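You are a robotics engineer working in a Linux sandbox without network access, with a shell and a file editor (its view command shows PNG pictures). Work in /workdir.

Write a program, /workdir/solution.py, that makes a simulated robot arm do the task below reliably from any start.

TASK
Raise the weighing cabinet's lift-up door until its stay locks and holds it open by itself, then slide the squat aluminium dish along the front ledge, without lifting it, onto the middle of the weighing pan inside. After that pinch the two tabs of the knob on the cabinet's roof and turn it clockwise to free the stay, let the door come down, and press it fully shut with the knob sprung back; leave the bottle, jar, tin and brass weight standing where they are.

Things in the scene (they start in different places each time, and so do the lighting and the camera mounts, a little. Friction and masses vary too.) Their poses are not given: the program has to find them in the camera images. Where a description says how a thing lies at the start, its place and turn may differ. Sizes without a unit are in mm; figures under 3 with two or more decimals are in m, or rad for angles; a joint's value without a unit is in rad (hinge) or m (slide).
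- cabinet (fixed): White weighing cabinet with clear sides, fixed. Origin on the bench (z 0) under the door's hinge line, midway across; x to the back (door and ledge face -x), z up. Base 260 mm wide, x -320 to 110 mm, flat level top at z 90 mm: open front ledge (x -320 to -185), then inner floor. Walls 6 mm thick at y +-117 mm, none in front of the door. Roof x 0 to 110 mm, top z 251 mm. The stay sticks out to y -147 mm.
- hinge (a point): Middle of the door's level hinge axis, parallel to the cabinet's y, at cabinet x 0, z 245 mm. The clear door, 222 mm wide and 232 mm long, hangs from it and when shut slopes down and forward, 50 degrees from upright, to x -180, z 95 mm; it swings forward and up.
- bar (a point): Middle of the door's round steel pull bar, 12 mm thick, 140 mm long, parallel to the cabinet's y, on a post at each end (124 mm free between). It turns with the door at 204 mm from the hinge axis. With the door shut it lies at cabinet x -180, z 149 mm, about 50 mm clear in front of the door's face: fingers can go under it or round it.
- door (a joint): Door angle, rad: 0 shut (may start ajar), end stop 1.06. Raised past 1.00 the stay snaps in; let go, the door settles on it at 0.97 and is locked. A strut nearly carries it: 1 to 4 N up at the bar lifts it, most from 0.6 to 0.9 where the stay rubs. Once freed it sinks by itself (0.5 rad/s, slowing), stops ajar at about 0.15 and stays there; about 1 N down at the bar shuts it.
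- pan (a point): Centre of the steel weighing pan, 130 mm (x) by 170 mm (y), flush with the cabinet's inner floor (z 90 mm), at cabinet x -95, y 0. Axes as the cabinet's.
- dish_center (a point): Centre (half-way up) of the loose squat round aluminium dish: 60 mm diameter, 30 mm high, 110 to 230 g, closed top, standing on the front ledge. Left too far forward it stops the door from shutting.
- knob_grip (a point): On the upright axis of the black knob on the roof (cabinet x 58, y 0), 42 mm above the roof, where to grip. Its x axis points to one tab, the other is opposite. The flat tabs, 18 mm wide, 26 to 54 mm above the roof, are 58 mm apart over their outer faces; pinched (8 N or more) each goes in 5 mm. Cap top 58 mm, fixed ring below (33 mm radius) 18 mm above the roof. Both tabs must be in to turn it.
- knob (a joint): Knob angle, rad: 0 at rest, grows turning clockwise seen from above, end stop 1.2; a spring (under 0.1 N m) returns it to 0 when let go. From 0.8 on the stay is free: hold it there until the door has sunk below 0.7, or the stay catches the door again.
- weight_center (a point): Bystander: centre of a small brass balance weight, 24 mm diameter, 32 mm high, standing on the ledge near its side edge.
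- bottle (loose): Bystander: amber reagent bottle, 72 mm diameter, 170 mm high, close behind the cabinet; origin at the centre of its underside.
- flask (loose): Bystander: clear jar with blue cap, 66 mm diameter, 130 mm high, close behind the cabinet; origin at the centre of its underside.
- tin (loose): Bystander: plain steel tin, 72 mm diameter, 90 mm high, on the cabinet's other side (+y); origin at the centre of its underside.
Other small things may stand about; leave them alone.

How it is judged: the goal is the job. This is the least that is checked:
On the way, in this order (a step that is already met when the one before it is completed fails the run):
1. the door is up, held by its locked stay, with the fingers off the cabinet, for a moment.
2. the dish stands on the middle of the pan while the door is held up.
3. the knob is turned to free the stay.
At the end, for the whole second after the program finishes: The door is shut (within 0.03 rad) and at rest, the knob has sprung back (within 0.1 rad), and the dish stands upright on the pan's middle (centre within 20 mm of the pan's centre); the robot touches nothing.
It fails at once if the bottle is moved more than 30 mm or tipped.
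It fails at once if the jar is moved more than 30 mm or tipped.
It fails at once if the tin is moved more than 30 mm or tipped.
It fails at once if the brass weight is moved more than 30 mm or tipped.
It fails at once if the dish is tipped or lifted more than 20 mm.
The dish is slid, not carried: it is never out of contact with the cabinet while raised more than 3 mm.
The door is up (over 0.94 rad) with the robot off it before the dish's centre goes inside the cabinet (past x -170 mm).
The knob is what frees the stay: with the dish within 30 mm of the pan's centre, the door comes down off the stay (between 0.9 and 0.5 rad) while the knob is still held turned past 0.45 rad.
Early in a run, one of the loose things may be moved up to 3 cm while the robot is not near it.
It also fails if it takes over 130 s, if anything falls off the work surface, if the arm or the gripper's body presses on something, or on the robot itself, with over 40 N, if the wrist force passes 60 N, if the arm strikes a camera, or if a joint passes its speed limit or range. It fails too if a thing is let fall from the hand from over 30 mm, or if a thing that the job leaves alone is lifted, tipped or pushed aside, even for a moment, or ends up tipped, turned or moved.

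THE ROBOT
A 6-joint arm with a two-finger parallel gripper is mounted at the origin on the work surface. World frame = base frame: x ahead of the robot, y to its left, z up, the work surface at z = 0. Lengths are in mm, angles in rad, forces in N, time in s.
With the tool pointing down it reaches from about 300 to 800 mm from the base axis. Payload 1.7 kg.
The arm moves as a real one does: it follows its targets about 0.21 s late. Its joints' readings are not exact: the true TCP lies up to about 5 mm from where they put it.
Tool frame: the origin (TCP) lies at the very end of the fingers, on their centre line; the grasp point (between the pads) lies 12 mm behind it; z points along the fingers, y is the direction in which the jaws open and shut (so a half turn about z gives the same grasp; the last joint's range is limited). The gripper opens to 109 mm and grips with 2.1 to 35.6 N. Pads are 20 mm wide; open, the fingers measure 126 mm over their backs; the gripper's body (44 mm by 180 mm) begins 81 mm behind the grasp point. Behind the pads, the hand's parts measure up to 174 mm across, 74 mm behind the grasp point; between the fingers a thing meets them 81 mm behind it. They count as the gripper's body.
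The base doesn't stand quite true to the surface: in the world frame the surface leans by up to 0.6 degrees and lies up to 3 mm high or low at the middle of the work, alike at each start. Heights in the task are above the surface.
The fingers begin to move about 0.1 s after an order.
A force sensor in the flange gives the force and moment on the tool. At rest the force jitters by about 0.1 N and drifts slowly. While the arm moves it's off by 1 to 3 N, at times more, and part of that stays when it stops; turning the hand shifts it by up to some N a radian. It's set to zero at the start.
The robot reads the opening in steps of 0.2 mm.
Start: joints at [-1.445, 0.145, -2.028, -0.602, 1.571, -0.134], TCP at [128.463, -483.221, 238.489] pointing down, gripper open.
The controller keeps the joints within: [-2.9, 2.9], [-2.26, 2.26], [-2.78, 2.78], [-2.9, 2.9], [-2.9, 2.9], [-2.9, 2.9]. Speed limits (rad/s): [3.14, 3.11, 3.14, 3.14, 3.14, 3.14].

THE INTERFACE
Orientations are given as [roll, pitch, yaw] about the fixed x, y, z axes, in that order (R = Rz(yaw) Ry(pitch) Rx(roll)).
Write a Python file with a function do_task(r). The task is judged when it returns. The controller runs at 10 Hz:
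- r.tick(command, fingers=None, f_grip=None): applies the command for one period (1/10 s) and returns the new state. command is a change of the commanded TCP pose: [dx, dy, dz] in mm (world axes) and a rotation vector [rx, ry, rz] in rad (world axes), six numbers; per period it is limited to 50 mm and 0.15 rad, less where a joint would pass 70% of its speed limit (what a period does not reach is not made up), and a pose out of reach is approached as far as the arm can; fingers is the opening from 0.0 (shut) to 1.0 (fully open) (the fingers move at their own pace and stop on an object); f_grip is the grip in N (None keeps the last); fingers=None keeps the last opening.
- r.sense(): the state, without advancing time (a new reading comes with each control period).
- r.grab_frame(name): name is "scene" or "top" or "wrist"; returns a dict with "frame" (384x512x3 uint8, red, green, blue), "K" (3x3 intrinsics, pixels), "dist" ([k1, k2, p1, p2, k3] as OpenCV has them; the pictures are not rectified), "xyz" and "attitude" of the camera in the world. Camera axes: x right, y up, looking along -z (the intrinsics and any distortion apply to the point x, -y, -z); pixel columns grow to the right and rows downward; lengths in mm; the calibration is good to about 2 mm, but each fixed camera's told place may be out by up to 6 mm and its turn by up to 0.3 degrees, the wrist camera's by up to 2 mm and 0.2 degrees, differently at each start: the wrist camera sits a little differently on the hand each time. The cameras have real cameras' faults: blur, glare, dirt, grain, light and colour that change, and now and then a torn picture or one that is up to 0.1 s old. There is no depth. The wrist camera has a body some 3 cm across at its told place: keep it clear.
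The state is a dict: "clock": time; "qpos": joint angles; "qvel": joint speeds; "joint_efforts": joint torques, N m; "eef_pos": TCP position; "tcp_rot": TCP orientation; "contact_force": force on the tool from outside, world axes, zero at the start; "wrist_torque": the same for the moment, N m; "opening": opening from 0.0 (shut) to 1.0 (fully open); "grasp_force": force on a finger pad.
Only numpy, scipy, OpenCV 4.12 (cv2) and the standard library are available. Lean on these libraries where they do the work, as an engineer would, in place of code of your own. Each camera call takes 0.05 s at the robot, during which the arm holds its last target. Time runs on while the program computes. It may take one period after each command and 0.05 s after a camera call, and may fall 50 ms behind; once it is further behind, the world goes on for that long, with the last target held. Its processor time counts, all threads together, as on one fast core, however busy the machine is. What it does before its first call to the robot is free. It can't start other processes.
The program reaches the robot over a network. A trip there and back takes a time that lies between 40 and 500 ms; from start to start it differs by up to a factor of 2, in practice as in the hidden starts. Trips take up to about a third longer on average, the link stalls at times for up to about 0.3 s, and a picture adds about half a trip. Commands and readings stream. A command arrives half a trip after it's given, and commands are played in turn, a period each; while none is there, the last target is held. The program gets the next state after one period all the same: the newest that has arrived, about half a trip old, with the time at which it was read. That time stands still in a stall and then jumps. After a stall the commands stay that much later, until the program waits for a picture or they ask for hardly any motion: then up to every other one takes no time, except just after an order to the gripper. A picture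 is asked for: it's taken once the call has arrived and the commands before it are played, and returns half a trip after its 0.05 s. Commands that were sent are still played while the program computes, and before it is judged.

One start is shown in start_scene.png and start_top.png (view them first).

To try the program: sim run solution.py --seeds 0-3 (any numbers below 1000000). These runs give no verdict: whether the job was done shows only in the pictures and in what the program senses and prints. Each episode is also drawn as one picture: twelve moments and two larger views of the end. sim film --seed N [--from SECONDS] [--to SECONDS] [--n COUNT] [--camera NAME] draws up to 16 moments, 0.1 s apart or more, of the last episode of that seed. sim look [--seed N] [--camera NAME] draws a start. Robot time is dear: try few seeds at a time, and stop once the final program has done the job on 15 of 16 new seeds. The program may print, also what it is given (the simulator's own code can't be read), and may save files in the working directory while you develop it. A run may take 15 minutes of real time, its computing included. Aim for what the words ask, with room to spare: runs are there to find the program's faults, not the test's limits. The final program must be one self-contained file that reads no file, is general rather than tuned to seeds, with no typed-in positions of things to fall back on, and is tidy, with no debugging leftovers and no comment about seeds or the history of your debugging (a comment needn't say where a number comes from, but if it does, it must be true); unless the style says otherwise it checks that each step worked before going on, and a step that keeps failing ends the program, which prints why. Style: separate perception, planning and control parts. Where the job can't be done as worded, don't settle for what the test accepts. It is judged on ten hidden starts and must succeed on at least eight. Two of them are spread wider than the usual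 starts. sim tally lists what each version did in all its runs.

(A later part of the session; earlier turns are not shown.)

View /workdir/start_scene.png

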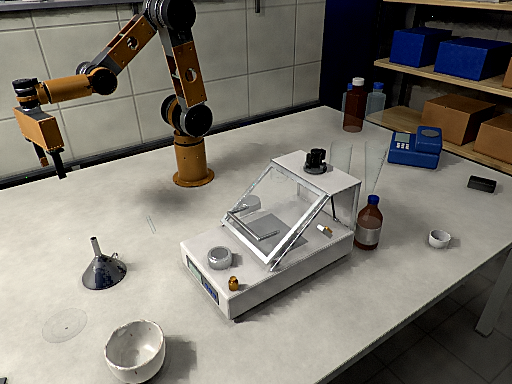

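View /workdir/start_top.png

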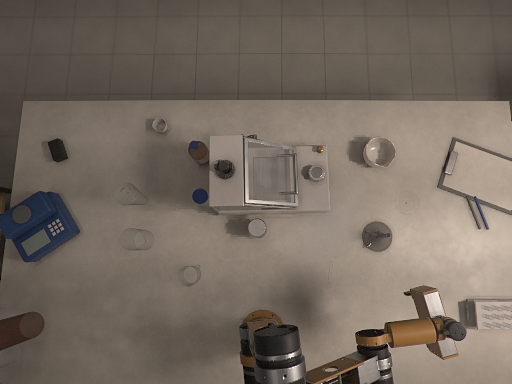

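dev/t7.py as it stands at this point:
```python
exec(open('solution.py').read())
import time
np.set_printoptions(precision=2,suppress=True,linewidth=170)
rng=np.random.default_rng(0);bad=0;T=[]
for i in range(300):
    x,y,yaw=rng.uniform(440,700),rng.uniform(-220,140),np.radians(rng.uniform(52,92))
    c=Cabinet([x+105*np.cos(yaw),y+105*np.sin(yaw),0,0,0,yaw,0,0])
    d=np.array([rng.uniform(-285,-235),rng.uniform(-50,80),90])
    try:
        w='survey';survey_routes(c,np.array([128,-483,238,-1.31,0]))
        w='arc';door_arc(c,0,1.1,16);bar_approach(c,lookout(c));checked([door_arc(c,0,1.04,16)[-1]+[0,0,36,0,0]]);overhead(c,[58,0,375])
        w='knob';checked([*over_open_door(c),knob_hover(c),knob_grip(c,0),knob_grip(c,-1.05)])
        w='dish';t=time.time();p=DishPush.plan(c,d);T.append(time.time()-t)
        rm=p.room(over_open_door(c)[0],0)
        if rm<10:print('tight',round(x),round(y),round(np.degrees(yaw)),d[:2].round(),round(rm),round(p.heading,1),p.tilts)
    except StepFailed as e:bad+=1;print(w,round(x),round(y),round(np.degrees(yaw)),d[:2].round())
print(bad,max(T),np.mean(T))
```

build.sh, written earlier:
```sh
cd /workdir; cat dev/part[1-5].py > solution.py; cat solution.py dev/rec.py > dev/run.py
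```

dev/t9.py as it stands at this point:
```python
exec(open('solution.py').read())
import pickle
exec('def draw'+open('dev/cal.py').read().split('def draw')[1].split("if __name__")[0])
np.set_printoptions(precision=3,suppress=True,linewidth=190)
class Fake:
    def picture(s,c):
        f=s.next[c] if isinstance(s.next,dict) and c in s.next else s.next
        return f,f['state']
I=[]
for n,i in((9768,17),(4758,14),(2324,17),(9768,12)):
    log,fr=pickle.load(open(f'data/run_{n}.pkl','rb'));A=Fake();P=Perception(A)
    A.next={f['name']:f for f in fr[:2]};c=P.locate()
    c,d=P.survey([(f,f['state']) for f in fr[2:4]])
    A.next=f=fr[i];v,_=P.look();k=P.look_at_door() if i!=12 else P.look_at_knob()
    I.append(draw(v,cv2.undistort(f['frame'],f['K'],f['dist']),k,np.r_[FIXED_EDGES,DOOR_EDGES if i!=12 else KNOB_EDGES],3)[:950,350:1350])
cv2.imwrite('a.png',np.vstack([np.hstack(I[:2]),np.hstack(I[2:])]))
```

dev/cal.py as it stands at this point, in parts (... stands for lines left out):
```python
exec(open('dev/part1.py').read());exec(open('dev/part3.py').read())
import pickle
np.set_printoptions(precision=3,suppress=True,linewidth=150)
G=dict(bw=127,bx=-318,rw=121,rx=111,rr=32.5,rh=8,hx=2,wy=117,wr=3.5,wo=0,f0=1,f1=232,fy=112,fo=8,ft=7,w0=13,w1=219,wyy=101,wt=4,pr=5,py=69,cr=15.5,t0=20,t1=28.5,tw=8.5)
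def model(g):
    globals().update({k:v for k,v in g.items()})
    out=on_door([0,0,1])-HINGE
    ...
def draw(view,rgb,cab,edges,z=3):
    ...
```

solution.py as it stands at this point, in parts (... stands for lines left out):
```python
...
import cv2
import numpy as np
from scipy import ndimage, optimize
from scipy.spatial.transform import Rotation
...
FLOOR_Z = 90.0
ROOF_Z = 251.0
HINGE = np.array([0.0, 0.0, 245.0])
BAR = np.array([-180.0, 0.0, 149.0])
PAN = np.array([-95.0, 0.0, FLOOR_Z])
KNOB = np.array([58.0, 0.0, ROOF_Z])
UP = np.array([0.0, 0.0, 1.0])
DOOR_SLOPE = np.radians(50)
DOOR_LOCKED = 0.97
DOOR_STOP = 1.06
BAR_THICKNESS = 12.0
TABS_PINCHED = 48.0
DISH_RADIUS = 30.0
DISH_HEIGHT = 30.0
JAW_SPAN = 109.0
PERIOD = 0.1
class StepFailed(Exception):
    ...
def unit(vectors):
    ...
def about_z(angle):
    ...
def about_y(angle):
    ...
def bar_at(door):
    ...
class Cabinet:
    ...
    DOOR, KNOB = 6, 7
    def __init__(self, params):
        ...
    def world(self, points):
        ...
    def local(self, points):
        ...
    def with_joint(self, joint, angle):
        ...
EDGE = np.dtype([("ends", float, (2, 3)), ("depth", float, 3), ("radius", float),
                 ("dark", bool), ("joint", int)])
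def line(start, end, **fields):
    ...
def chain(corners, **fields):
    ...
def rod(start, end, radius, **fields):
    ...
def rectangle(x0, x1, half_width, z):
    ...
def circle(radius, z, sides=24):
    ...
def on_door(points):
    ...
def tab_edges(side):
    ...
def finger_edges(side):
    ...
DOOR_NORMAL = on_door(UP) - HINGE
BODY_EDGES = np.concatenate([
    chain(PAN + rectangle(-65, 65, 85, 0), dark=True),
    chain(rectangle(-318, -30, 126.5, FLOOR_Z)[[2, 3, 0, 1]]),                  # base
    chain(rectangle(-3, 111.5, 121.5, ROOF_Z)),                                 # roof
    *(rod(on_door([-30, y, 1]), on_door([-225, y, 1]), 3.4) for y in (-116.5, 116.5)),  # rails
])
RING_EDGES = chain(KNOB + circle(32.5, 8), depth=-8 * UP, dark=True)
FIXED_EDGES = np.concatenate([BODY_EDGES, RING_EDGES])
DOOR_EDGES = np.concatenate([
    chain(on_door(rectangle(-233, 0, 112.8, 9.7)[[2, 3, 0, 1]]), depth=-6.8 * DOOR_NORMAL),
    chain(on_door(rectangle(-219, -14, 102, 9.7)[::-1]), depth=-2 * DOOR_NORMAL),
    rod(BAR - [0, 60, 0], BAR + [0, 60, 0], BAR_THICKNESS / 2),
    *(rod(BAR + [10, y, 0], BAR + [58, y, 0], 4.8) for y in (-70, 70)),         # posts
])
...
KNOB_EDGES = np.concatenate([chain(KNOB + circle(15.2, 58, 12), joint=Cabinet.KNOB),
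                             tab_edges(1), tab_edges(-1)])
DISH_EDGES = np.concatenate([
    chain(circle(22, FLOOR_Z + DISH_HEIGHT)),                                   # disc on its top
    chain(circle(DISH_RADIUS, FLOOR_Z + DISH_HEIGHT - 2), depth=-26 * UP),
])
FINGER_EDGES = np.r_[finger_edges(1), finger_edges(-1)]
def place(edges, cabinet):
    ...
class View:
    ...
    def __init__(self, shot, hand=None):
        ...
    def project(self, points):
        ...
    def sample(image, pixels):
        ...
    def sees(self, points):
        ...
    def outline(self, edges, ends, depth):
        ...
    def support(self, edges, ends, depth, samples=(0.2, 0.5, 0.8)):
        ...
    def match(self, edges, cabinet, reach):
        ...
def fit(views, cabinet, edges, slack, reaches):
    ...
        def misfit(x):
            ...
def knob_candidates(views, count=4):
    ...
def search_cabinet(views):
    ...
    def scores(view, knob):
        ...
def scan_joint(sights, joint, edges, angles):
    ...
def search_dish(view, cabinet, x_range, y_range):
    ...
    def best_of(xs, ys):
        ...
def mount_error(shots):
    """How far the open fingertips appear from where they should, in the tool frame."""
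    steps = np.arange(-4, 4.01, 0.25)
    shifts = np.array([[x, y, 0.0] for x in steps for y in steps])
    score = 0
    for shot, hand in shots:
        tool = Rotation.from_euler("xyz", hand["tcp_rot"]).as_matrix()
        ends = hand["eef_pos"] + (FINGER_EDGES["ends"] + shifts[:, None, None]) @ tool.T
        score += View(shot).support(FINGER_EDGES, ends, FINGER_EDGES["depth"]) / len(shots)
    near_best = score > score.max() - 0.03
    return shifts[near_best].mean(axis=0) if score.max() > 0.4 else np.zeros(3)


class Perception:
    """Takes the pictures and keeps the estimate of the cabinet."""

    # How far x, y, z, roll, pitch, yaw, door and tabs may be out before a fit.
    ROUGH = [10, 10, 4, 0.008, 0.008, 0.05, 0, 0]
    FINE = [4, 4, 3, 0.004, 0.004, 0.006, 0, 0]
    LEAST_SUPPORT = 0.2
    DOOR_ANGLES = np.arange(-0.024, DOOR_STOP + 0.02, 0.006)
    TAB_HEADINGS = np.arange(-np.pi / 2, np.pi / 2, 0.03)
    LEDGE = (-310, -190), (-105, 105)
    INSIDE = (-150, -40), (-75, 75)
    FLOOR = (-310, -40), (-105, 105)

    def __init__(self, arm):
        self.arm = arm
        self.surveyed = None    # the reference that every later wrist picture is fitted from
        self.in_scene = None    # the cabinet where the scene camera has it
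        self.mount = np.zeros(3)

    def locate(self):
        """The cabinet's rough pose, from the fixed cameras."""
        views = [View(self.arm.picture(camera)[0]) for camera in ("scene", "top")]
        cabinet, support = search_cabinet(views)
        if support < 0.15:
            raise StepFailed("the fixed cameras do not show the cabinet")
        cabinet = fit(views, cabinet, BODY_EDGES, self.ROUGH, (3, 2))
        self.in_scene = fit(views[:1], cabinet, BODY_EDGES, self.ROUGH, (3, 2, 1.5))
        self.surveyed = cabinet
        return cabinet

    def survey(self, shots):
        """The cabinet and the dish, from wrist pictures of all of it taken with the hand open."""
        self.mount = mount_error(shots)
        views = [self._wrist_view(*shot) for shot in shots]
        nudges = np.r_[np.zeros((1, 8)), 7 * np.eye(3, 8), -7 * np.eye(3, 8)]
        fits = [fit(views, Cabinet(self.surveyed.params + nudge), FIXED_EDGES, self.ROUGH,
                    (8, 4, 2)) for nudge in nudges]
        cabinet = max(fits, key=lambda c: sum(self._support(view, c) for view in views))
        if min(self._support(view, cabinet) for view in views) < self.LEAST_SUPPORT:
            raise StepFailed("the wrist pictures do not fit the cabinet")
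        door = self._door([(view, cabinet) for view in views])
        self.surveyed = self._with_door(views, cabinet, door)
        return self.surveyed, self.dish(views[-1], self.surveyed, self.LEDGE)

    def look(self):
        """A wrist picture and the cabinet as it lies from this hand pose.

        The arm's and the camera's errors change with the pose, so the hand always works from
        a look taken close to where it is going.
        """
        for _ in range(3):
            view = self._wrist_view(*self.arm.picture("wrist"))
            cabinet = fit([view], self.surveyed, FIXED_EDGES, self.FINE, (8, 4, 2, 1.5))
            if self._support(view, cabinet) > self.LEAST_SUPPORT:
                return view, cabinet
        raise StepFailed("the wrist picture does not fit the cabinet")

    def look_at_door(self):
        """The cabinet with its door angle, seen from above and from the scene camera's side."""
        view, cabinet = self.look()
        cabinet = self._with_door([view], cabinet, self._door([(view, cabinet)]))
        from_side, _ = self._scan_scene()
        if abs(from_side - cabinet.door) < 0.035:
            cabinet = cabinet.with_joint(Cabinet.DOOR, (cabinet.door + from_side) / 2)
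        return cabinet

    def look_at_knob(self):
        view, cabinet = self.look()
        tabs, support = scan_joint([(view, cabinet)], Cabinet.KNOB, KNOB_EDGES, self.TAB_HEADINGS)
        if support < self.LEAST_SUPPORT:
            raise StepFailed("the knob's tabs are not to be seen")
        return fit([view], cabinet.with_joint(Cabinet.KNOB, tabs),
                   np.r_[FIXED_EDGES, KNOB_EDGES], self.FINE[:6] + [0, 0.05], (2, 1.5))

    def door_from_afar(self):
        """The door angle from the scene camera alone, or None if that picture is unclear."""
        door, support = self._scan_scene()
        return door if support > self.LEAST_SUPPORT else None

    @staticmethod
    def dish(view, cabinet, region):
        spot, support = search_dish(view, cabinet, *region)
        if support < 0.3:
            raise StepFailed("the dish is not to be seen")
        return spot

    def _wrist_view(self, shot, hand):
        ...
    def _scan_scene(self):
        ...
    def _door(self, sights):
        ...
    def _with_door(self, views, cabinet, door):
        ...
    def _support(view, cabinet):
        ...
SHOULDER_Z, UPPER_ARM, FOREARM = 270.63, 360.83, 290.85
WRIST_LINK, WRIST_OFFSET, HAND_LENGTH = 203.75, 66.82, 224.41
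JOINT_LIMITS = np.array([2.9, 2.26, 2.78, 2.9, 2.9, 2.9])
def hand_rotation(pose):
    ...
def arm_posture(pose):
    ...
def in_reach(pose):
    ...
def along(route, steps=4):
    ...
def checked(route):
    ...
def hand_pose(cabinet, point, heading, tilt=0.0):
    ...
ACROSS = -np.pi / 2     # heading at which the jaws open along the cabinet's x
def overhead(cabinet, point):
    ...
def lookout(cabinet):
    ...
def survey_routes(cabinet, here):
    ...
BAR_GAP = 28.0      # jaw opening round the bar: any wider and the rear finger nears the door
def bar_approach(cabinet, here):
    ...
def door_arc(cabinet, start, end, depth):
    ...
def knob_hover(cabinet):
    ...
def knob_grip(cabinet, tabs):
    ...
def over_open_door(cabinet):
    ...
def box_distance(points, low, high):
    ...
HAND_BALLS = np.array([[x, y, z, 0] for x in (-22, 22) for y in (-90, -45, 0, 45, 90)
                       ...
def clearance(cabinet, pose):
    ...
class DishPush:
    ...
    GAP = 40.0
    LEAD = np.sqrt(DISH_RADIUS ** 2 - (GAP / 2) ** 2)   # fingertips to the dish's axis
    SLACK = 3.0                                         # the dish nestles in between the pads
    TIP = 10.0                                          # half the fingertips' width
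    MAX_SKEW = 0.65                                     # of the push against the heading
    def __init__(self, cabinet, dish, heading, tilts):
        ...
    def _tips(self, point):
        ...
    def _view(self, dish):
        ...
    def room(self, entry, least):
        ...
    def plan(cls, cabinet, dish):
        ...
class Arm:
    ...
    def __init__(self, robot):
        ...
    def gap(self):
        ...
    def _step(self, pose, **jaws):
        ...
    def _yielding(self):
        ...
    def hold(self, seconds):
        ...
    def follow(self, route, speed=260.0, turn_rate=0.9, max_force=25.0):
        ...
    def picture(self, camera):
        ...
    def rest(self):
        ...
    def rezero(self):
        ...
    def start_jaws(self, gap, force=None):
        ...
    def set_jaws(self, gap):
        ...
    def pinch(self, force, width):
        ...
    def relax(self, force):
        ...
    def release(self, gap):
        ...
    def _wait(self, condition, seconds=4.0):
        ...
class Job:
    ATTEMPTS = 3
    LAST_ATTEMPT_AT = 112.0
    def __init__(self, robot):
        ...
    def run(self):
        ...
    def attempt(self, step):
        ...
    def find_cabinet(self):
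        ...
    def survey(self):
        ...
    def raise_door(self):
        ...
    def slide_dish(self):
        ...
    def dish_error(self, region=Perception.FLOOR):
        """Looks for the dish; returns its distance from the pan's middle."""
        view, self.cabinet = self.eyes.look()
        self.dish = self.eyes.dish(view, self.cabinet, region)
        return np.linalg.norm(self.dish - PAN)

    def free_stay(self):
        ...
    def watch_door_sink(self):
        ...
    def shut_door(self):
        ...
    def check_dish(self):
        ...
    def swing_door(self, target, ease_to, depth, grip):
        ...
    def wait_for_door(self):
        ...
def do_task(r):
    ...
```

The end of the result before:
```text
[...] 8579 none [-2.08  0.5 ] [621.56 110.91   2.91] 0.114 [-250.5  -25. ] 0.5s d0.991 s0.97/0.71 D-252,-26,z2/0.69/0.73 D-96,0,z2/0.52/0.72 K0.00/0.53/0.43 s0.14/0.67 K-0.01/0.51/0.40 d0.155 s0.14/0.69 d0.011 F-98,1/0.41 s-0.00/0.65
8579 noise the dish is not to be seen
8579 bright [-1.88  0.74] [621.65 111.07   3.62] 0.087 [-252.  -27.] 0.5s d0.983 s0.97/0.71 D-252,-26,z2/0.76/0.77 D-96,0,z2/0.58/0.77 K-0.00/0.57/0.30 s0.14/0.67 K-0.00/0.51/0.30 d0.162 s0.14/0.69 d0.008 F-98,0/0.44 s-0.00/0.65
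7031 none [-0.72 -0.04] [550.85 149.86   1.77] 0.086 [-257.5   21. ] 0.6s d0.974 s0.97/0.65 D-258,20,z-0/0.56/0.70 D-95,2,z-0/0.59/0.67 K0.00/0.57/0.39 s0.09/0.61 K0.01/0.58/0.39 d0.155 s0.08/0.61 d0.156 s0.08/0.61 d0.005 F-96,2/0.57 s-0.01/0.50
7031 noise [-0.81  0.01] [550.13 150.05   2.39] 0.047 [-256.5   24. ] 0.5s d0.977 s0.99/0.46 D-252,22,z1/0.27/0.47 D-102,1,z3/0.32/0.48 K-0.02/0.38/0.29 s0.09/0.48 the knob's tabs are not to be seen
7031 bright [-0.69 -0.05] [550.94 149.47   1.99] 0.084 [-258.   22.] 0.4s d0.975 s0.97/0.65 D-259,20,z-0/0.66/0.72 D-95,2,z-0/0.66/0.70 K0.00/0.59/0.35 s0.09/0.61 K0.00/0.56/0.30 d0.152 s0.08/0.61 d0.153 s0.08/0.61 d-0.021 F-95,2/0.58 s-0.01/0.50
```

```bash
cd /workdir; for s in $(seq 34 63); do sim look --seed $s --camera wrist; done | tail -1
cat > dev/t10.py <<'E'
exec(open('solution.py').read())
import pickle
log,fr=pickle.load(open('data/run_7031.pkl','rb'))
I=[cv2.imread(f'pics/look_{i}.png') for i in range(62,92)]
g=[View(dict(fr[2],frame=i)).grain for i in I]
print(np.round(sorted(g),3),[int(np.median(i)) for i in I])
rng=np.random.default_rng(0)
a=cv2.GaussianBlur(fr[7]['frame'].astype(np.float32),(0,0),.8)*.6+rng.normal(0,7,I[0].shape);a=np.clip(a,0,255).astype(np.uint8)
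print('stress grain',View(dict(fr[7],frame=a)).grain,View(fr[7]).grain,View(fr[0]).grain)
o=np.argsort(g)[::-1];m=np.argsort([np.median(i) for i in I])
cv2.imwrite('a.png',np.vstack([np.hstack([I[k] for k in o[:3]]),np.hstack([I[m[0]],I[m[-1]],a[...,::-1]])]))
class Fake:
    def picture(s,c):
        f=s.next[c] if c in s.next else s.next
        return f,f['state']
for n in(1630,1139,8579,7031):
    log,fr=pickle.load(open(f'data/run_{n}.pkl','rb'));A=Fake();P=Perception(A)
    A.next={f['name']:f for f in fr[:2]};P.locate();P.survey([(f,f['state']) for f in fr[2:4]])
    for i in(8,13):
        A.next=fr[i];v,k=P.look();print(n,'empty ledge',search_dish(v,k,*P.LEDGE))
E
python3 dev/t10.py
```

View /workdir/a.png

```text
picture: /workdir/pics/look_91.png
[0.006 0.006 0.006 0.007 0.007 0.007 0.007 0.007 0.007 0.007 0.007 0.007
 0.007 0.007 0.007 0.007 0.007 0.007 0.007 0.008 0.008 0.008 0.008 0.008
 0.008 0.008 0.008 0.01  0.011 0.012] [135, 180, 146, 181, 113, 129, 131, 92, 149, 135, 85, 151, 142, 119, 86, 144, 106, 141, 97, 171, 95, 162, 126, 111, 151, 111, 119, 136, 155, 176]
stress grain 0.028676073998212814 0.011074315756559372 0.019382061436772346
1630 empty ledge (array([-310., -103.,   90.]), np.float64(0.23171126751802923))
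1630 empty ledge (array([-278.,  -97.,   90.]), np.float64(0.25538784493058353))
1139 empty ledge (array([-278.,  -73.,   90.]), np.float64(0.2028408876788197))
1139 empty ledge (array([-194. ,   56.5,   90. ]), np.float64(0.28976443891786907))
8579 empty ledge (array([-214.5,   17.5,   90. ]), np.float64(0.19811235034037508))
8579 empty ledge (array([-198.5,   61. ,   90. ]), np.float64(0.18625569973494915))
7031 empty ledge (array([-293.,   95.,   90.]), np.float64(0.26726605655370117))
7031 empty ledge (array([-192.,  -55.,   90.]), np.float64(0.24474759993501297))
```

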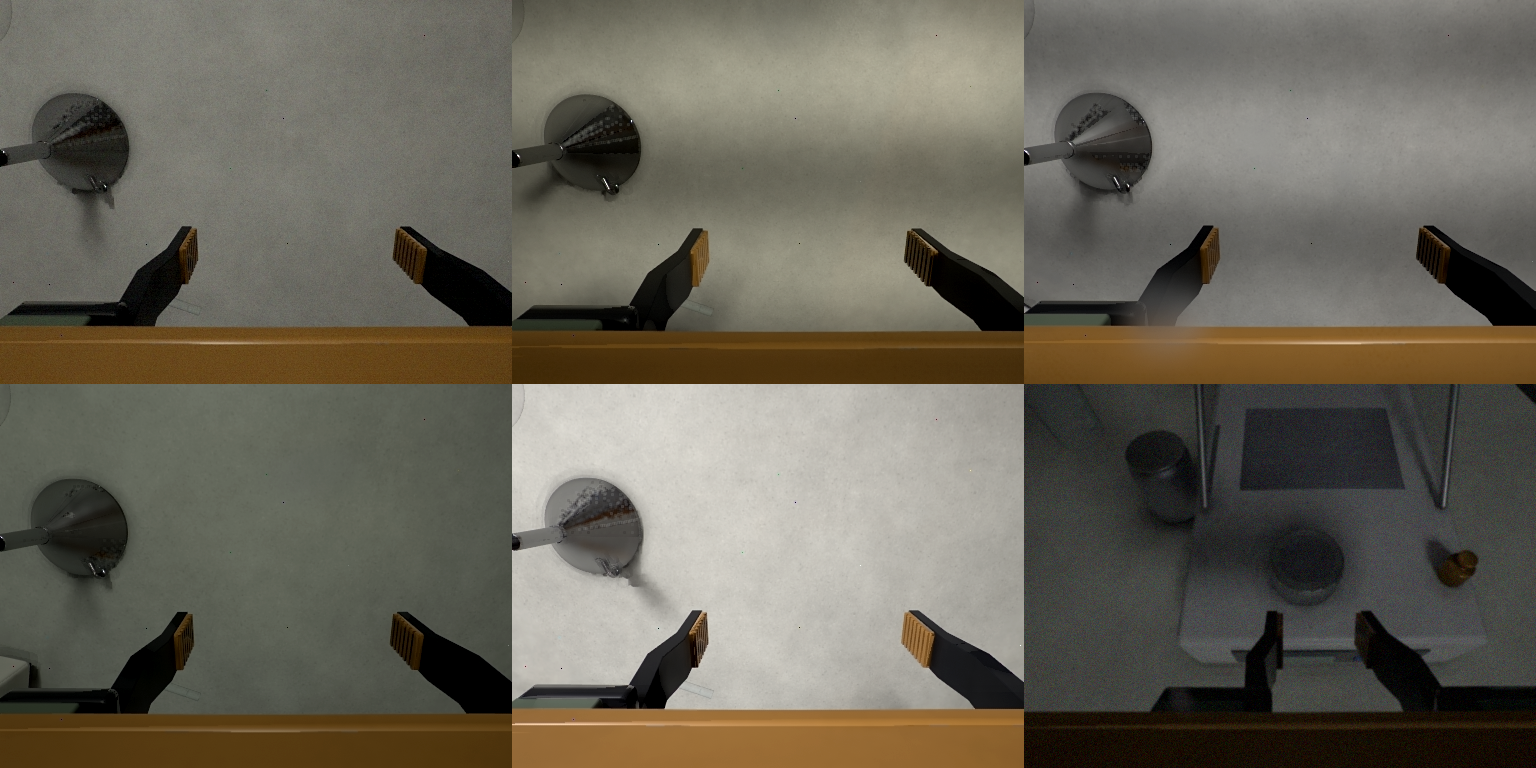

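```bash
cd /workdir; python3 - <<'E'
def sub(f,a,b):
    s=open(f).read();assert a in s,a;open(f,'w').write(s.replace(a,b))
p='dev/part3.py'
sub(p,"self.dish(views[-1], self.surveyed, self.LEDGE)","self.dish(views, self.surveyed, self.LEDGE)")
sub(p,'''    def dish(view, cabinet, region):
        spot, support = search_dish(view, cabinet, *region)
''','''    def dish(views, cabinet, region):
        spot, support = max((search_dish(view, cabinet, *region) for view in views),
                            key=lambda found: found[1])
''')
sub('dev/part5.py',"self.eyes.dish(view, self","self.eyes.dish([view], self")
E
sh dev/build.sh; sed -n '/^class Perception/,$p' solution.py; awk 'length>100{print FILENAME": "FNR}' solution.py; python3 -m pyflakes solution.py
```

```text
class Perception:
    """Takes the pictures and keeps the estimate of the cabinet."""

    # How far x, y, z, roll, pitch, yaw, door and tabs may be out before a fit.
    ROUGH = [10, 10, 4, 0.008, 0.008, 0.05, 0, 0]
    FINE = [4, 4, 3, 0.004, 0.004, 0.006, 0, 0]
    LEAST_SUPPORT = 0.2
    DOOR_ANGLES = np.arange(-0.024, DOOR_STOP + 0.02, 0.006)
    TAB_HEADINGS = np.arange(-np.pi / 2, np.pi / 2, 0.03)
    LEDGE = (-310, -190), (-105, 105)
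    INSIDE = (-150, -40), (-75, 75)
    FLOOR = (-310, -40), (-105, 105)

    def __init__(self, arm):
        self.arm = arm
        self.surveyed = None    # the reference that every later wrist picture is fitted from
        self.in_scene = None    # the cabinet where the scene camera has it
        self.mount = np.zeros(3)

    def locate(self):
        """The cabinet's rough pose, from the fixed cameras."""
        views = [View(self.arm.picture(camera)[0]) for camera in ("scene", "top")]
        cabinet, support = search_cabinet(views)
        if support < 0.15:
            raise StepFailed("the fixed cameras do not show the cabinet")
        cabinet = fit(views, cabinet, BODY_EDGES, self.ROUGH, (3, 2))
        self.in_scene = fit(views[:1], cabinet, BODY_EDGES, self.ROUGH, (3, 2, 1.5))
        self.surveyed = cabinet
        return cabinet

    def survey(self, shots):
        """The cabinet and the dish, from wrist pictures of all of it taken with the hand open."""
        self.mount = mount_error(shots)
        views = [self._wrist_view(*shot) for shot in shots]
        nudges = np.r_[np.zeros((1, 8)), 7 * np.eye(3, 8), -7 * np.eye(3, 8)]
        fits = [fit(views, Cabinet(self.surveyed.params + nudge), FIXED_EDGES, self.ROUGH,
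                    (8, 4, 2)) for nudge in nudges]
        cabinet = max(fits, key=lambda c: sum(self._support(view, c) for view in views))
        if min(self._support(view, cabinet) for view in views) < self.LEAST_SUPPORT:
            raise StepFailed("the wrist pictures do not fit the cabinet")
        door = self._door([(view, cabinet) for view in views])
        self.surveyed = self._with_door(views, cabinet, door)
        return self.surveyed, self.dish(views, self.surveyed, self.LEDGE)

    def look(self):
        """A wrist picture and the cabinet as it lies from this hand pose.

        The arm's and the camera's errors change with the pose, so the hand always works from
        a look taken close to where it is going.
        """
        for _ in range(3):
            view = self._wrist_view(*self.arm.picture("wrist"))
            cabinet = fit([view], self.surveyed, FIXED_EDGES, self.FINE, (8, 4, 2, 1.5))
            if self._support(view, cabinet) > self.LEAST_SUPPORT:
                return view, cabinet
        raise StepFailed("the wrist picture does not fit the cabinet")

    def look_at_door(self):
        """The cabinet with its door angle, seen from above and from the scene camera's side."""
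        view, cabinet = self.look()
        cabinet = self._with_door([view], cabinet, self._door([(view, cabinet)]))
        from_side, _ = self._scan_scene()
        if abs(from_side - cabinet.door) < 0.035:
            cabinet = cabinet.with_joint(Cabinet.DOOR, (cabinet.door + from_side) / 2)
        return cabinet

    def look_at_knob(self):
        view, cabinet = self.look()
        tabs, support = scan_joint([(view, cabinet)], Cabinet.KNOB, KNOB_EDGES, self.TAB_HEADINGS)
        if support < self.LEAST_SUPPORT:
            raise StepFailed("the knob's tabs are not to be seen")
        return fit([view], cabinet.with_joint(Cabinet.KNOB, tabs),
                   np.r_[FIXED_EDGES, KNOB_EDGES], self.FINE[:6] + [0, 0.05], (2, 1.5))

    def door_from_afar(self):
        """The door angle from the scene camera alone, or None if that picture is unclear."""
        door, support = self._scan_scene()
        return door if support > self.LEAST_SUPPORT else None

    @staticmethod
    def dish(views, cabinet, region):
        spot, support = max((search_dish(view, cabinet, *region) for view in views),
                            key=lambda found: found[1])
        if support < 0.3:
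            raise StepFailed("the dish is not to be seen")
        return spot

    def _wrist_view(self, shot, hand):
        error = Rotation.from_euler("xyz", hand["tcp_rot"]).apply(self.mount)
        return View(dict(shot, xyz=shot["xyz"] - error), hand)

    def _scan_scene(self):
        view = View(self.arm.picture("scene")[0])
        return scan_joint([(view, self.in_scene)], Cabinet.DOOR, DOOR_EDGES, self.DOOR_ANGLES)

    def _door(self, sights):
        door, support = scan_joint(sights, Cabinet.DOOR, DOOR_EDGES, self.DOOR_ANGLES)
        if support < self.LEAST_SUPPORT:
            raise StepFailed("the door is not to be seen")
        return door

    def _with_door(self, views, cabinet, door):
        return fit(views, cabinet.with_joint(Cabinet.DOOR, door), np.r_[FIXED_EDGES, DOOR_EDGES],
                   self.FINE[:6] + [0.02, 0], (2, 1.5))

    @staticmethod
    def _support(view, cabinet):
        return view.support(FIXED_EDGES, *place(FIXED_EDGES, cabinet))


# ======================================================================================
# Planning
# ======================================================================================

SHOULDER_Z, UPPER_ARM, FOREARM = 270.63, 360.83, 290.85
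WRIST_LINK, WRIST_OFFSET, HAND_LENGTH = 203.75, 66.82, 224.41
JOINT_LIMITS = np.array([2.9, 2.26, 2.78, 2.9, 2.9, 2.9])


def hand_rotation(pose):
    return Rotation.from_euler("xyz", [np.pi, -pose[4], pose[3]])


def arm_posture(pose):
    """Joint angles (elbow up) and the fourth joint's position, or None if out of reach."""
    hand = hand_rotation(pose).as_matrix()
    wrist = pose[:3] - HAND_LENGTH * hand[:, 2]
    q1 = np.arctan2(wrist[1], wrist[0]) - np.arcsin(WRIST_OFFSET / np.hypot(*wrist[:2]))
    plane = about_z(q1)
    fingers = hand[:, 2] @ plane
    pitch = np.arctan2(-fingers[2], fingers[0])
    link = plane @ about_y(pitch) @ UP
    fourth = wrist - WRIST_LINK * link
    out, up = fourth @ plane[:, 0], fourth[2] - SHOULDER_Z
    bend = (out ** 2 + up ** 2 - UPPER_ARM ** 2 - FOREARM ** 2) / (2 * UPPER_ARM * FOREARM)
    if abs(bend) > 1:
        return None
    bend = np.arccos(bend)
    q2 = np.arctan2(out, up) - np.arctan2(FOREARM * np.sin(bend), UPPER_ARM + FOREARM * np.cos(bend))
    q6 = -np.arctan2(link @ hand[:, 1], link @ hand[:, 0])
    return np.array([q1, q2, -bend, pitch - q2 - bend, np.arccos(-fingers[1]), q6]), fourth


def in_reach(pose):
    posture = arm_posture(pose)
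    if posture is None:
        return False
    q = posture[0]
    return np.all(np.abs(q) < JOINT_LIMITS - 0.06) and q[2] < -0.3 and q[4] < 2.75


def along(route, steps=4):
    """Poses spread along a route's straight legs."""
    return np.concatenate([np.linspace(a, b, steps + 1) for a, b in zip(route, route[1:])])


def checked(route):
    if not all(map(in_reach, along([route[0], *route]))):
        raise StepFailed("the arm cannot reach the poses it needs")
    return route


def hand_pose(cabinet, point, heading, tilt=0.0):
    """A hand pose from a point and a heading in the cabinet frame."""
    return np.r_[cabinet.world(point), (cabinet.yaw + heading + np.pi) % (2 * np.pi) - np.pi, tilt]


ACROSS = -np.pi / 2     # heading at which the jaws open along the cabinet's x


def overhead(cabinet, point):
    """A pose for looking or passing: fingers down, or leaning as far as the reach demands."""
    for tilt in (0.0, 0.1, 0.2, 0.3, 0.4):
        pose = hand_pose(cabinet, point, ACROSS, tilt)
        if in_reach(pose + [0, 0, 10, 0, 0]):
            return pose
    raise StepFailed("the cabinet is out of reach")


def lookout(cabinet):
    """From here the wrist camera sees the whole cabinet, with the bar clear of the door's frame."""
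    return overhead(cabinet, [-35, 55, 385])


def survey_routes(cabinet, here):
    """Routes to two poses from which the wrist camera sees the whole cabinet."""
    back, front = lookout(cabinet), overhead(cabinet, [-180, 45, 360])
    risen = here + 0.25 * (back - here)
    risen[2] = back[2]
    return checked([risen, back]), checked([front])


BAR_GAP = 28.0      # jaw opening round the bar: any wider and the rear finger nears the door


def bar_approach(cabinet, here):
    """Across to above the bar without sinking, then down to just over it."""
    over = bar_at(cabinet.door) + 30 * UP
    level = [*over[:2], max(over[2], min(cabinet.local(here[:3])[2], 330))]
    return checked([overhead(cabinet, level), overhead(cabinet, over)])


def door_arc(cabinet, start, end, depth):
    """Poses on the bar's arc, with the fingertips depth below its axis.

    The hand stays upright; the round bar turns between the pads.
    """
    return checked([hand_pose(cabinet, bar_at(door) - depth * UP, ACROSS)
                    for door in np.linspace(start, end, 20)])


def knob_hover(cabinet):
    return overhead(cabinet, KNOB + 80 * UP)


def knob_grip(cabinet, tabs):
    return hand_pose(cabinet, KNOB + 30 * UP, ACROSS + tabs)


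def over_open_door(cabinet):
    """Passing poses above the raised door: in front of it, and over its middle."""
    front = hand_pose(cabinet, [-280, 0, 378], ACROSS / 3)
    if not in_reach(front + [0, 0, 10, 0, 0]):
        front = overhead(cabinet, [-280, 0, 378])
    return front, overhead(cabinet, [-130, 0, 385])


def box_distance(points, low, high):
    return np.linalg.norm(np.maximum(0, np.maximum(np.subtract(low, points), points - high)),
                          axis=-1)


# Balls (x, y, z, radius in the tool frame) round the gripper's body, the camera and the wrist.
HAND_BALLS = np.array([[x, y, z, 0] for x in (-22, 22) for y in (-90, -45, 0, 45, 90)
                       for z in (-86, -130, -175)]
                      + [[69, -20, -163, 20], [0, 0, -190, 42], [0, 0, -HAND_LENGTH, 48]], float)


def clearance(cabinet, pose):
    """Room between the hand or wrist and the open cabinet or what may stand on ledge and bench."""
    centres = pose[:3] + hand_rotation(pose).apply(HAND_BALLS[:, :3])
    link = np.linspace(centres[-1], arm_posture(pose)[1], 4)[1:]
    points = cabinet.local(np.r_[centres, link])
    points[:, 1] = np.abs(points[:, 1])
    radii = np.r_[HAND_BALLS[:, 3], 45, 45, 55]
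    shut, raised = ((points - HINGE) @ about_y(DOOR_SLOPE - np.pi / 2 + door) for door in (0, 0.97))
    distance = np.min([points[:, 2] - (FLOOR_Z + 20),
                       box_distance(points, [-320, 70, 0], [-185, 130, FLOOR_Z + 32]),
                       box_distance(shut, [-240, 112, -200], [0, 121, 5]),
                       box_distance(raised, [-233, -113, 0], [0, 113, 10]),
                       box_distance(raised, [-206, -76, 10], [-150, 76, 48])], axis=0)
    return (distance - radii).min()


class DishPush:
    """Slides the dish ahead of the two parted fingertips, which centre it and cannot lift it.

    The hand leans further and further back as it goes, so as to pass under the raised door.
    """

    GAP = 40.0
    LEAD = np.sqrt(DISH_RADIUS ** 2 - (GAP / 2) ** 2)   # fingertips to the dish's axis
    SLACK = 3.0                                         # the dish nestles in between the pads
    TIP = 10.0                                          # half the fingertips' width
    MAX_SKEW = 0.65                                     # of the push against the heading

    def __init__(self, cabinet, dish, heading, tilts):
        """tilts: the hand's tilt on the ledge and inside the cabinet."""
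        self.cabinet, self.heading, self.tilts = cabinet, heading, tilts
        forward = about_z(heading)[:, 0]
        touch, goal = dish - self.LEAD * forward, PAN - (self.LEAD - self.SLACK) * forward
        behind = touch - 18 * forward
        # The tips sink a little on the way, so that their friction holds the dish down.
        stroke = np.linspace(touch + 25.5 * UP, goal + 23.5 * UP, 6)
        self.view = self._view(dish)
        self.approach = [self._tips(behind + 45 * UP), self._tips(behind + 25.5 * UP)]
        self.stroke = [self._tips(point) for point in stroke]
        back = np.linspace(stroke[-1] - 20 * forward + 6 * UP, behind + 45 * UP, 4)
        self.retreat = [*map(self._tips, back), self.view]

    def _tips(self, point):
        """The pose that puts the fingertips' leading edge at a point."""
        tilt = np.interp(point[0], [-290, -150], self.tilts)
        pose = hand_pose(self.cabinet, point, self.heading, tilt)
        pose[:3] -= hand_rotation(pose).apply([self.TIP, 0, 0])
        return pose

    def _view(self, dish):
        spot = [min(dish[0], -250), dish[1], FLOOR_Z + DISH_HEIGHT]
        pose = hand_pose(self.cabinet, spot, self.heading, self.tilts[0])
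        pose[:3] -= hand_rotation(pose).apply([25, 0, 85])
        return pose

    def room(self, entry, least):
        """The smallest clearance all the way from the entry pose, or 0 if it is under least."""
        poses = np.r_[self.stroke[::-1], self.approach, self.retreat, along([self.view, entry], 6)]
        room = np.inf
        for pose in poses:
            room = min(room, clearance(self.cabinet, pose) if in_reach(pose) else 0.0)
            if room < least:
                return 0.0
        return room

    @classmethod
    def plan(cls, cabinet, dish):
        """The most natural hand attitude that the arm can hold all the way with room to spare."""
        bearing = np.arctan2(PAN[1] - dish[1], PAN[0] - dish[0])
        options = [(heading, (outer, inner)) for heading in np.linspace(-0.6, 0.6, 13)
                   for outer in (0.25, 0.4, 0.55, 0.7, 0.85) for inner in (0.85, 0.95, 1.05)
                   if abs(heading - bearing) < cls.MAX_SKEW]
        options.sort(key=lambda o: abs(o[0] - bearing / 3) + np.hypot(*np.subtract(o[1], (0.7, 0.95))))
        entry, _ = over_open_door(cabinet)
        best, most = None, 4.0
        for option in options:
            push = cls(cabinet, dish, *option)
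            room = push.room(entry, most)
            if room > most:
                best, most = push, room
            if most > 14:
                break
        if best is None:
            raise StepFailed("there is no clear way to push the dish onto the pan")
        return best


# ======================================================================================
# Control
# ======================================================================================

class Arm:
    """Streams hand poses to the robot and works the jaws."""

    def __init__(self, robot):
        self.robot = robot
        self.state = robot.sense()
        self.pose = np.r_[self.state["eef_pos"], self.state["tcp_rot"][2], 0.0]
        self.rotation = Rotation.from_euler("xyz", self.state["tcp_rot"])
        self.settled = True
        self.unloaded = None        # the force reading just before the jaws closed on something
        self.give = np.zeros(3)     # how far the hand has yielded to what it holds

    @property
    def gap(self):
        return self.state["opening"] * JAW_SPAN

    def _step(self, pose, **jaws):
        rotation, give = hand_rotation(pose), self._yielding()
        self.state = self.robot.tick(np.r_[pose[:3] - self.pose[:3] + give,
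                                           (rotation * self.rotation.inv()).as_rotvec()], **jaws)
        self.pose, self.rotation, self.give = np.array(pose), rotation, self.give + give

    def _yielding(self):
        """A small step along the force from a held bar or knob, so that path errors relax.

        The gains are low because of the link's delay; the arm is softest round its base axis.
        """
        if self.unloaded is None:
            return np.zeros(3)
        force = self.state["contact_force"] - self.unloaded
        force = force * max(0.0, 1 - 3.5 / (np.linalg.norm(force) + 1e-9))
        sideways = unit(np.cross(UP, self.pose[:3]))
        return np.clip(0.008 * force + 0.02 * (force @ sideways) * sideways, -0.5, 0.5)

    def hold(self, seconds):
        for _ in range(round(seconds / PERIOD)):
            self._step(self.pose)

    def follow(self, route, speed=260.0, turn_rate=0.9, max_force=25.0):
        """Moves smoothly through the route's poses. On meeting something it goes back."""
        corners = np.array([self.pose, *route])
        legs = np.diff(corners, axis=0)
        times = np.maximum(np.linalg.norm(legs[:, :3], axis=1) / speed,
                           np.linalg.norm(legs[:, 3:], axis=1) / turn_rate)
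        times = np.r_[0, np.cumsum(times + 1e-6)]
        ticks = np.linspace(0, times[-1], int(times[-1] / PERIOD) + 2)
        poses = np.column_stack([np.interp(ticks, times, c) for c in corners.T])
        poses = np.pad(poses, ((1, 1), (0, 0)), mode="edge")
        poses = ndimage.uniform_filter1d(poses, 3, axis=0, mode="nearest")
        unloaded = self.state["contact_force"] if self.unloaded is None else self.unloaded
        self.settled = False
        for index in range(1, len(poses)):
            self._step(poses[index])
            force = np.linalg.norm(self.state["contact_force"] - unloaded)
            if force > max_force:
                for pose in poses[index::-1]:
                    self._step(pose)
                raise StepFailed(f"the hand met something ({force:.0f} N)")

    def picture(self, camera):
        """A frame taken with the arm at rest, and the robot's state that goes with it."""
        if not self.settled:
            self.hold(0.6)
        for _ in range(4):
            shot = self.robot.grab_frame(camera)
            self.state = self.robot.sense()
            if np.abs(self.state["qvel"]).max() < 0.02:
                break
            self.hold(0.2)
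        self.settled = True
        return shot, self.state

    def rest(self):
        """Waits for the arm: a camera call returns only when all earlier commands are played."""
        self.picture("wrist")

    def rezero(self):
        """With the hand at rest and free, takes up any drift between target and reading."""
        self.pose[:3] = self.state["eef_pos"]

    def start_jaws(self, gap, force=None):
        self._step(self.pose, fingers=gap / JAW_SPAN, f_grip=force)

    def set_jaws(self, gap):
        self.start_jaws(gap)
        if not self._wait(lambda: abs(self.gap - gap) < 3):
            raise StepFailed(f"the jaws stay at {self.gap:.0f} mm")

    def pinch(self, force, width):
        """Shuts the jaws on something of a known width; the hand yields to it until released."""
        self.rest()
        self.unloaded = np.array(self.state["contact_force"])
        self.start_jaws(0.0, force)
        closed = self._wait(lambda: self.gap < width + 2.5
                            and self.state["grasp_force"] > 0.7 * force)
        self.hold(0.4)
        if not closed or self.gap < width - 4:
            raise StepFailed(f"the jaws closed to {self.gap:.1f} mm instead of {width:.0f} mm")

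    def relax(self, force):
        """Lets the hand yield until it is centred on what it holds, then grips with force."""
        self._wait(lambda: np.linalg.norm(self.state["contact_force"] - self.unloaded) < 7, 2.5)
        self.start_jaws(0.0, force)
        self.hold(0.4)

    def release(self, gap):
        self.start_jaws(gap)
        self._wait(lambda: self.gap > gap - 6, seconds=2.0)
        self.pose[:3] += self.give
        self.unloaded, self.give = None, np.zeros(3)

    def _wait(self, condition, seconds=4.0):
        for _ in range(round(seconds / PERIOD)):
            if condition():
                return True
            self.hold(PERIOD)
        return False


# ======================================================================================
# The job
# ======================================================================================

class Job:
    ATTEMPTS = 3
    LAST_ATTEMPT_AT = 112.0

    def __init__(self, robot):
        self.arm = Arm(robot)
        self.eyes = Perception(self.arm)
        self.cabinet = None
        self.dish = None
        self.tabs_at_rest = None
        self.firmness = 1.0         # scales the grips; grows as a step is tried again
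        self.door_known = False     # whether the door is at rest where it was last seen

    def run(self):
        for step in (self.find_cabinet, self.survey, self.raise_door, self.slide_dish,
                     self.free_stay, self.shut_door, self.check_dish):
            if not self.attempt(step):
                return
        print("Done: the dish is on the pan, the door is shut and the knob is back.")

    def attempt(self, step):
        name = step.__name__.replace("_", " ")
        for failures in range(self.ATTEMPTS):
            self.firmness = 1 + 0.3 * failures
            try:
                outcome = step()
            except StepFailed as failure:
                print(f"{self.arm.state['clock']:5.1f} s  {name} failed: {failure}")
                if self.arm.state["clock"] > self.LAST_ATTEMPT_AT:
                    break
            else:
                print(f"{self.arm.state['clock']:5.1f} s  {name}: {outcome}")
                return True
        print(f"Stopping: could not {name}.")
        return False

    def find_cabinet(self):
        self.cabinet = self.eyes.locate()
        x, y, _ = self.cabinet.origin
        return f"at ({x:.0f}, {y:.0f}) mm, turned {np.degrees(self.cabinet.yaw):.0f} degrees"

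    def survey(self):
        shots = []
        for route in survey_routes(self.cabinet, self.arm.pose):
            self.arm.follow(route, speed=330)
            shots.append(self.arm.picture("wrist"))
        self.arm.rezero()
        self.cabinet, self.dish = self.eyes.survey(shots)
        self.door_known = True
        return f"door at {self.cabinet.door:.2f} rad, dish at {self.dish[:2].round()} mm"

    def raise_door(self):
        # Aiming past the end stop makes up for the arm's give and the bar's roll in the pads.
        self.swing_door(DOOR_STOP + 0.04, ease_to=1.04, depth=16.0, grip=11.0)
        self.arm.follow([overhead(self.cabinet, bar_at(DOOR_LOCKED) + 60 * UP)])
        self.cabinet = self.eyes.look_at_door()
        if self.cabinet.door < DOOR_LOCKED - 0.035:
            raise StepFailed(f"the stay did not lock (door at {self.cabinet.door:.2f} rad)")
        return f"locked at {self.cabinet.door:.2f} rad"

    def slide_dish(self):
        arm = self.arm
        arm.start_jaws(DishPush.GAP)
        front, _ = over_open_door(self.cabinet)
        passing = [front] if arm.pose[2] > ROOF_Z else []
        arm.follow(passing + [DishPush.plan(self.cabinet, self.dish).view])
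        if self.dish_error() > 10:
            push = DishPush.plan(self.cabinet, self.dish)
            arm.follow(push.approach, speed=110, max_force=15)
            try:
                arm.follow(push.stroke, speed=55, max_force=15)
            except StepFailed:
                arm.follow([push.approach[0], push.view], speed=110)
                raise
            arm.follow(push.retreat, speed=160)
            self.dish_error()
        error = np.linalg.norm(self.dish - PAN)
        if error > 13:
            raise StepFailed(f"the dish is {error:.0f} mm from the pan's middle")
        return f"{error:.1f} mm from the pan's middle"

    def dish_error(self, region=Perception.FLOOR):
        """Looks for the dish; returns its distance from the pan's middle."""
        view, self.cabinet = self.eyes.look()
        self.dish = self.eyes.dish([view], self.cabinet, region)
        return np.linalg.norm(self.dish - PAN)

    def free_stay(self):
        arm = self.arm
        hover = knob_hover(self.cabinet)
        if np.linalg.norm(arm.pose[:3] - hover[:3]) > 30:
            arm.start_jaws(JAW_SPAN)
            arm.follow(checked([*over_open_door(self.cabinet), hover]))
        cabinet = self.eyes.look_at_knob()
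        arm.rezero()
        if self.tabs_at_rest is None:
            self.tabs_at_rest = cabinet.tabs
        grip, turned, returned = checked([knob_grip(cabinet, heading) for heading in
                                          (cabinet.tabs, self.tabs_at_rest - 1.05,
                                           self.tabs_at_rest)])
        arm.start_jaws(85.0)
        arm.follow([np.r_[hover[:3], grip[3], hover[4]], grip], speed=90, max_force=15)
        try:
            arm.pinch(12.0 * self.firmness, TABS_PINCHED)
            arm.relax(18.0 * self.firmness)
            arm.follow([turned], turn_rate=0.55, max_force=35)
            door = self.watch_door_sink()
            arm.follow([returned], turn_rate=0.55, max_force=35)
        finally:
            arm.release(85.0)
            arm.start_jaws(JAW_SPAN)
            arm.follow([np.r_[hover[:3], arm.pose[3], hover[4]], hover], speed=140)
        self.cabinet = self.eyes.look_at_knob().with_joint(Cabinet.DOOR, door)
        left_turned = self.tabs_at_rest - self.cabinet.tabs
        if abs(left_turned) > 0.1:
            raise StepFailed(f"the knob did not spring back ({left_turned:.2f} rad)")
        return f"door down to {door:.2f} rad, knob back at {left_turned:.2f} rad"

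    def watch_door_sink(self):
        for _ in range(5):
            self.arm.hold(0.6)
            door = self.eyes.door_from_afar()
            if door is not None and door < 0.42:
                return door
        raise StepFailed("the door is not seen to come down")

    def shut_door(self):
        # Aiming past shut presses the door home; the light grip slips before it presses hard.
        self.swing_door(-0.04, ease_to=-0.015, depth=11.0, grip=6.0)
        self.arm.follow([overhead(self.cabinet, [-150, 10, 330]), lookout(self.cabinet)])
        self.cabinet = self.eyes.look_at_door()
        if self.cabinet.door > 0.022:
            raise StepFailed(f"the door is still ajar ({self.cabinet.door:.3f} rad)")
        return f"door at {self.cabinet.door:.3f} rad"

    def check_dish(self):
        error = self.dish_error(Perception.INSIDE)
        if error > 20:
            raise StepFailed(f"the dish is {error:.0f} mm from the pan's middle")
        return f"{error:.1f} mm from the pan's middle"

    def swing_door(self, target, ease_to, depth, grip):
        """Takes the bar, swings the door to the target, eases off and lets go."""
        arm = self.arm
        if not self.door_known:
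            self.wait_for_door()
        self.door_known = False
        cabinet = self.cabinet
        arc = door_arc(cabinet, cabinet.door, target, depth)
        arm.start_jaws(BAR_GAP)
        arm.follow(bar_approach(cabinet, arm.pose))
        arm.set_jaws(BAR_GAP)
        arm.follow(arc[:1], speed=70, max_force=15)
        try:
            arm.pinch(grip * self.firmness, BAR_THICKNESS)
            arm.follow(arc, speed=42, max_force=35)
            arm.hold(0.4)
            arm.follow(door_arc(cabinet, target, ease_to, depth), speed=42, max_force=35)
        finally:
            arm.release(BAR_GAP)
            arm.follow([arm.pose + [0, 0, depth + 20, 0, 0]], speed=120)
            arm.start_jaws(JAW_SPAN)

    def wait_for_door(self):
        """Looks from above the cabinet until the door is found at rest."""
        arm, pose = self.arm, lookout(self.cabinet)
        arm.start_jaws(JAW_SPAN)
        arm.follow([overhead(self.cabinet, [*self.cabinet.local(arm.pose[:3])[:2], 375]), pose])
        for _ in range(5):
            before = self.cabinet.door
            self.cabinet = self.eyes.look_at_door()
            if abs(self.cabinet.door - before) < 0.025:
                arm.rezero()
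                return
        raise StepFailed("the door does not come to rest")


def do_task(r):
    Job(r).run()
solution.py: 498
solution.py: 670
```

```bash
cd /workdir; python3 - <<'E'
def sub(f,a,b):
    s=open(f).read();assert a in s,a;open(f,'w').write(s.replace(a,b))
p='dev/part3.py'
sub(p,'''so the hand always works from
        a look taken close to where it is going.''','''so each step works from a look
        of its own, taken with the hand turned as it will be for the work.''')
sub(p,"        self.mount = np.zeros(3)\n","        self.mount = np.zeros(3)    # the error in the wrist camera's told place\n")
sub(p,"    LEDGE = (","    # Where to search for the dish: x range and y range in the cabinet.\n    LEDGE = (")
p='dev/part4.py'
sub(p,"    q2 = np.arctan2(out, up) - np.arctan2(FOREARM * np.sin(bend), UPPER_ARM + FOREARM * np.cos(bend))","    q2 = np.arctan2(out, up) - np.arctan2(np.sin(bend), UPPER_ARM / FOREARM + np.cos(bend))")
sub(p,"        options.sort(key=lambda o: abs(o[0] - bearing / 3) + np.hypot(*np.subtract(o[1], (0.7, 0.95))))","        options.sort(key=lambda o: abs(o[0] - bearing / 3) + np.hypot(o[1][0] - 0.7, o[1][1] - 0.95))".replace("o: abs(o[0] - bearing / 3) + np.hypot(o[1][0] - 0.7, o[1][1] - 0.95))","option: abs(option[0] - bearing / 3)\n                     + np.linalg.norm(np.subtract(option[1], cls.USUAL_TILTS)))"))
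sub(p,"# of the push against the heading\n","# of the push against the heading\n    USUAL_TILTS = (0.7, 0.95)\n")
sub(p,"    shut, raised = ((points - HINGE) @ about_y(DOOR_SLOPE - np.pi / 2 + door) for door in (0, 0.97))","    shut, raised = ((points - HINGE) @ about_y(DOOR_SLOPE - np.pi / 2 + door)\n                    for door in (0, DOOR_LOCKED))")
sub(p,'''    distance = np.min([points[:, 2] - (FLOOR_Z + 20),
                       box_distance(points, [-320, 70, 0], [-185, 130, FLOOR_Z + 32]),
                       box_distance(shut, [-240, 112, -200], [0, 121, 5]),
                       box_distance(raised, [-233, -113, 0], [0, 113, 10]),
                       box_distance(raised, [-206, -76, 10], [-150, 76, 48])], axis=0)
''','''    distance = np.min([
        points[:, 2] - (FLOOR_Z + 20),                                      # things on the bench
        box_distance(points, [-320, 70, 0], [-185, 130, FLOOR_Z + 32]),     # the brass weight
        box_distance(shut, [-240, 112, -200], [0, 121, 5]),                 # the side walls
        box_distance(raised, [-233, -113, 0], [0, 113, 10]),                # the door
        box_distance(raised, [-206, -76, 10], [-150, 76, 48]),              # its bar
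    ], axis=0)
''')
sub(p,'"""Across to above the bar without sinking, then down to just over it."""','"""Across to above the bar, high enough to clear the cabinet, then down to just over it."""')
p='dev/part5.py'
sub(p,"self.dish_error() > 10:","self.dish_error() > self.DISH_TOLERANCE:")
sub(p,"if error > 13:","if error > self.DISH_TOLERANCE:")
sub(p,"    LAST_ATTEMPT_AT = 112.0\n","    LAST_ATTEMPT_AT = 112.0     # s; a later attempt would overrun the time allowed\n    DISH_TOLERANCE = 13.0\n")
E
sh dev/build.sh; python3 dev/t7.py | tail -1
cat > dev/inj.py <<'E'

_sw=Job.swing_door;_n=[0]
def _sw2(self,target,ease_to,depth,grip):
    _n[0]+=1
    if _n[0]==1: target,ease_to=.92,.9
    return _sw(self,target,ease_to,depth,grip)
Job.swing_door=_sw2
_fo=Arm.follow;_m=[0]
def _fo2(self,route,speed=260.0,**k):
    if speed==55 and not _m[0]: _m[0]=1;route=route[:-1]
    return _fo(self,route,speed,**k)
Arm.follow=_fo2
E
cat solution.py dev/inj.py dev/rec.py > dev/fault.py; sim run dev/fault.py --seeds 4
```

```text
4 0.10609173774719238 0.017040654614165023
seed 4: ran (87.9 s, 3.61 s of it while the program computed)
  peaks (forces smoothed over 0.04 s; joint_speed as a share of its limit): {'wrist_N': 17.26, 'joint_speed': 0.36}
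  printed:
      0.7 s  find cabinet: at (645, 88) mm, turned 57 degrees
      6.3 s  survey: door at 0.06 rad, dish at [-258.  -11.] mm
     19.3 s  raise door failed: the stay did not lock (door at 0.15 rad)
     35.2 s  raise door: locked at 0.97 rad
     45.9 s  slide dish failed: the dish is 28 mm from the pan's middle
     53.8 s  slide dish: 1.4 mm from the pan's middle
     73.0 s  free stay: door down to 0.15 rad, knob back at -0.00 rad
     85.9 s  shut door: door at -0.000 rad
     86.3 s  check dish: 1.1 mm from the pan's middle
    Done: the dish is on the pan, the door is shut and the knob is back.
    saved data/run_7315.pkl
seed 4 drawn, picture: /workdir/pics/film_11_4.png
1 run
```

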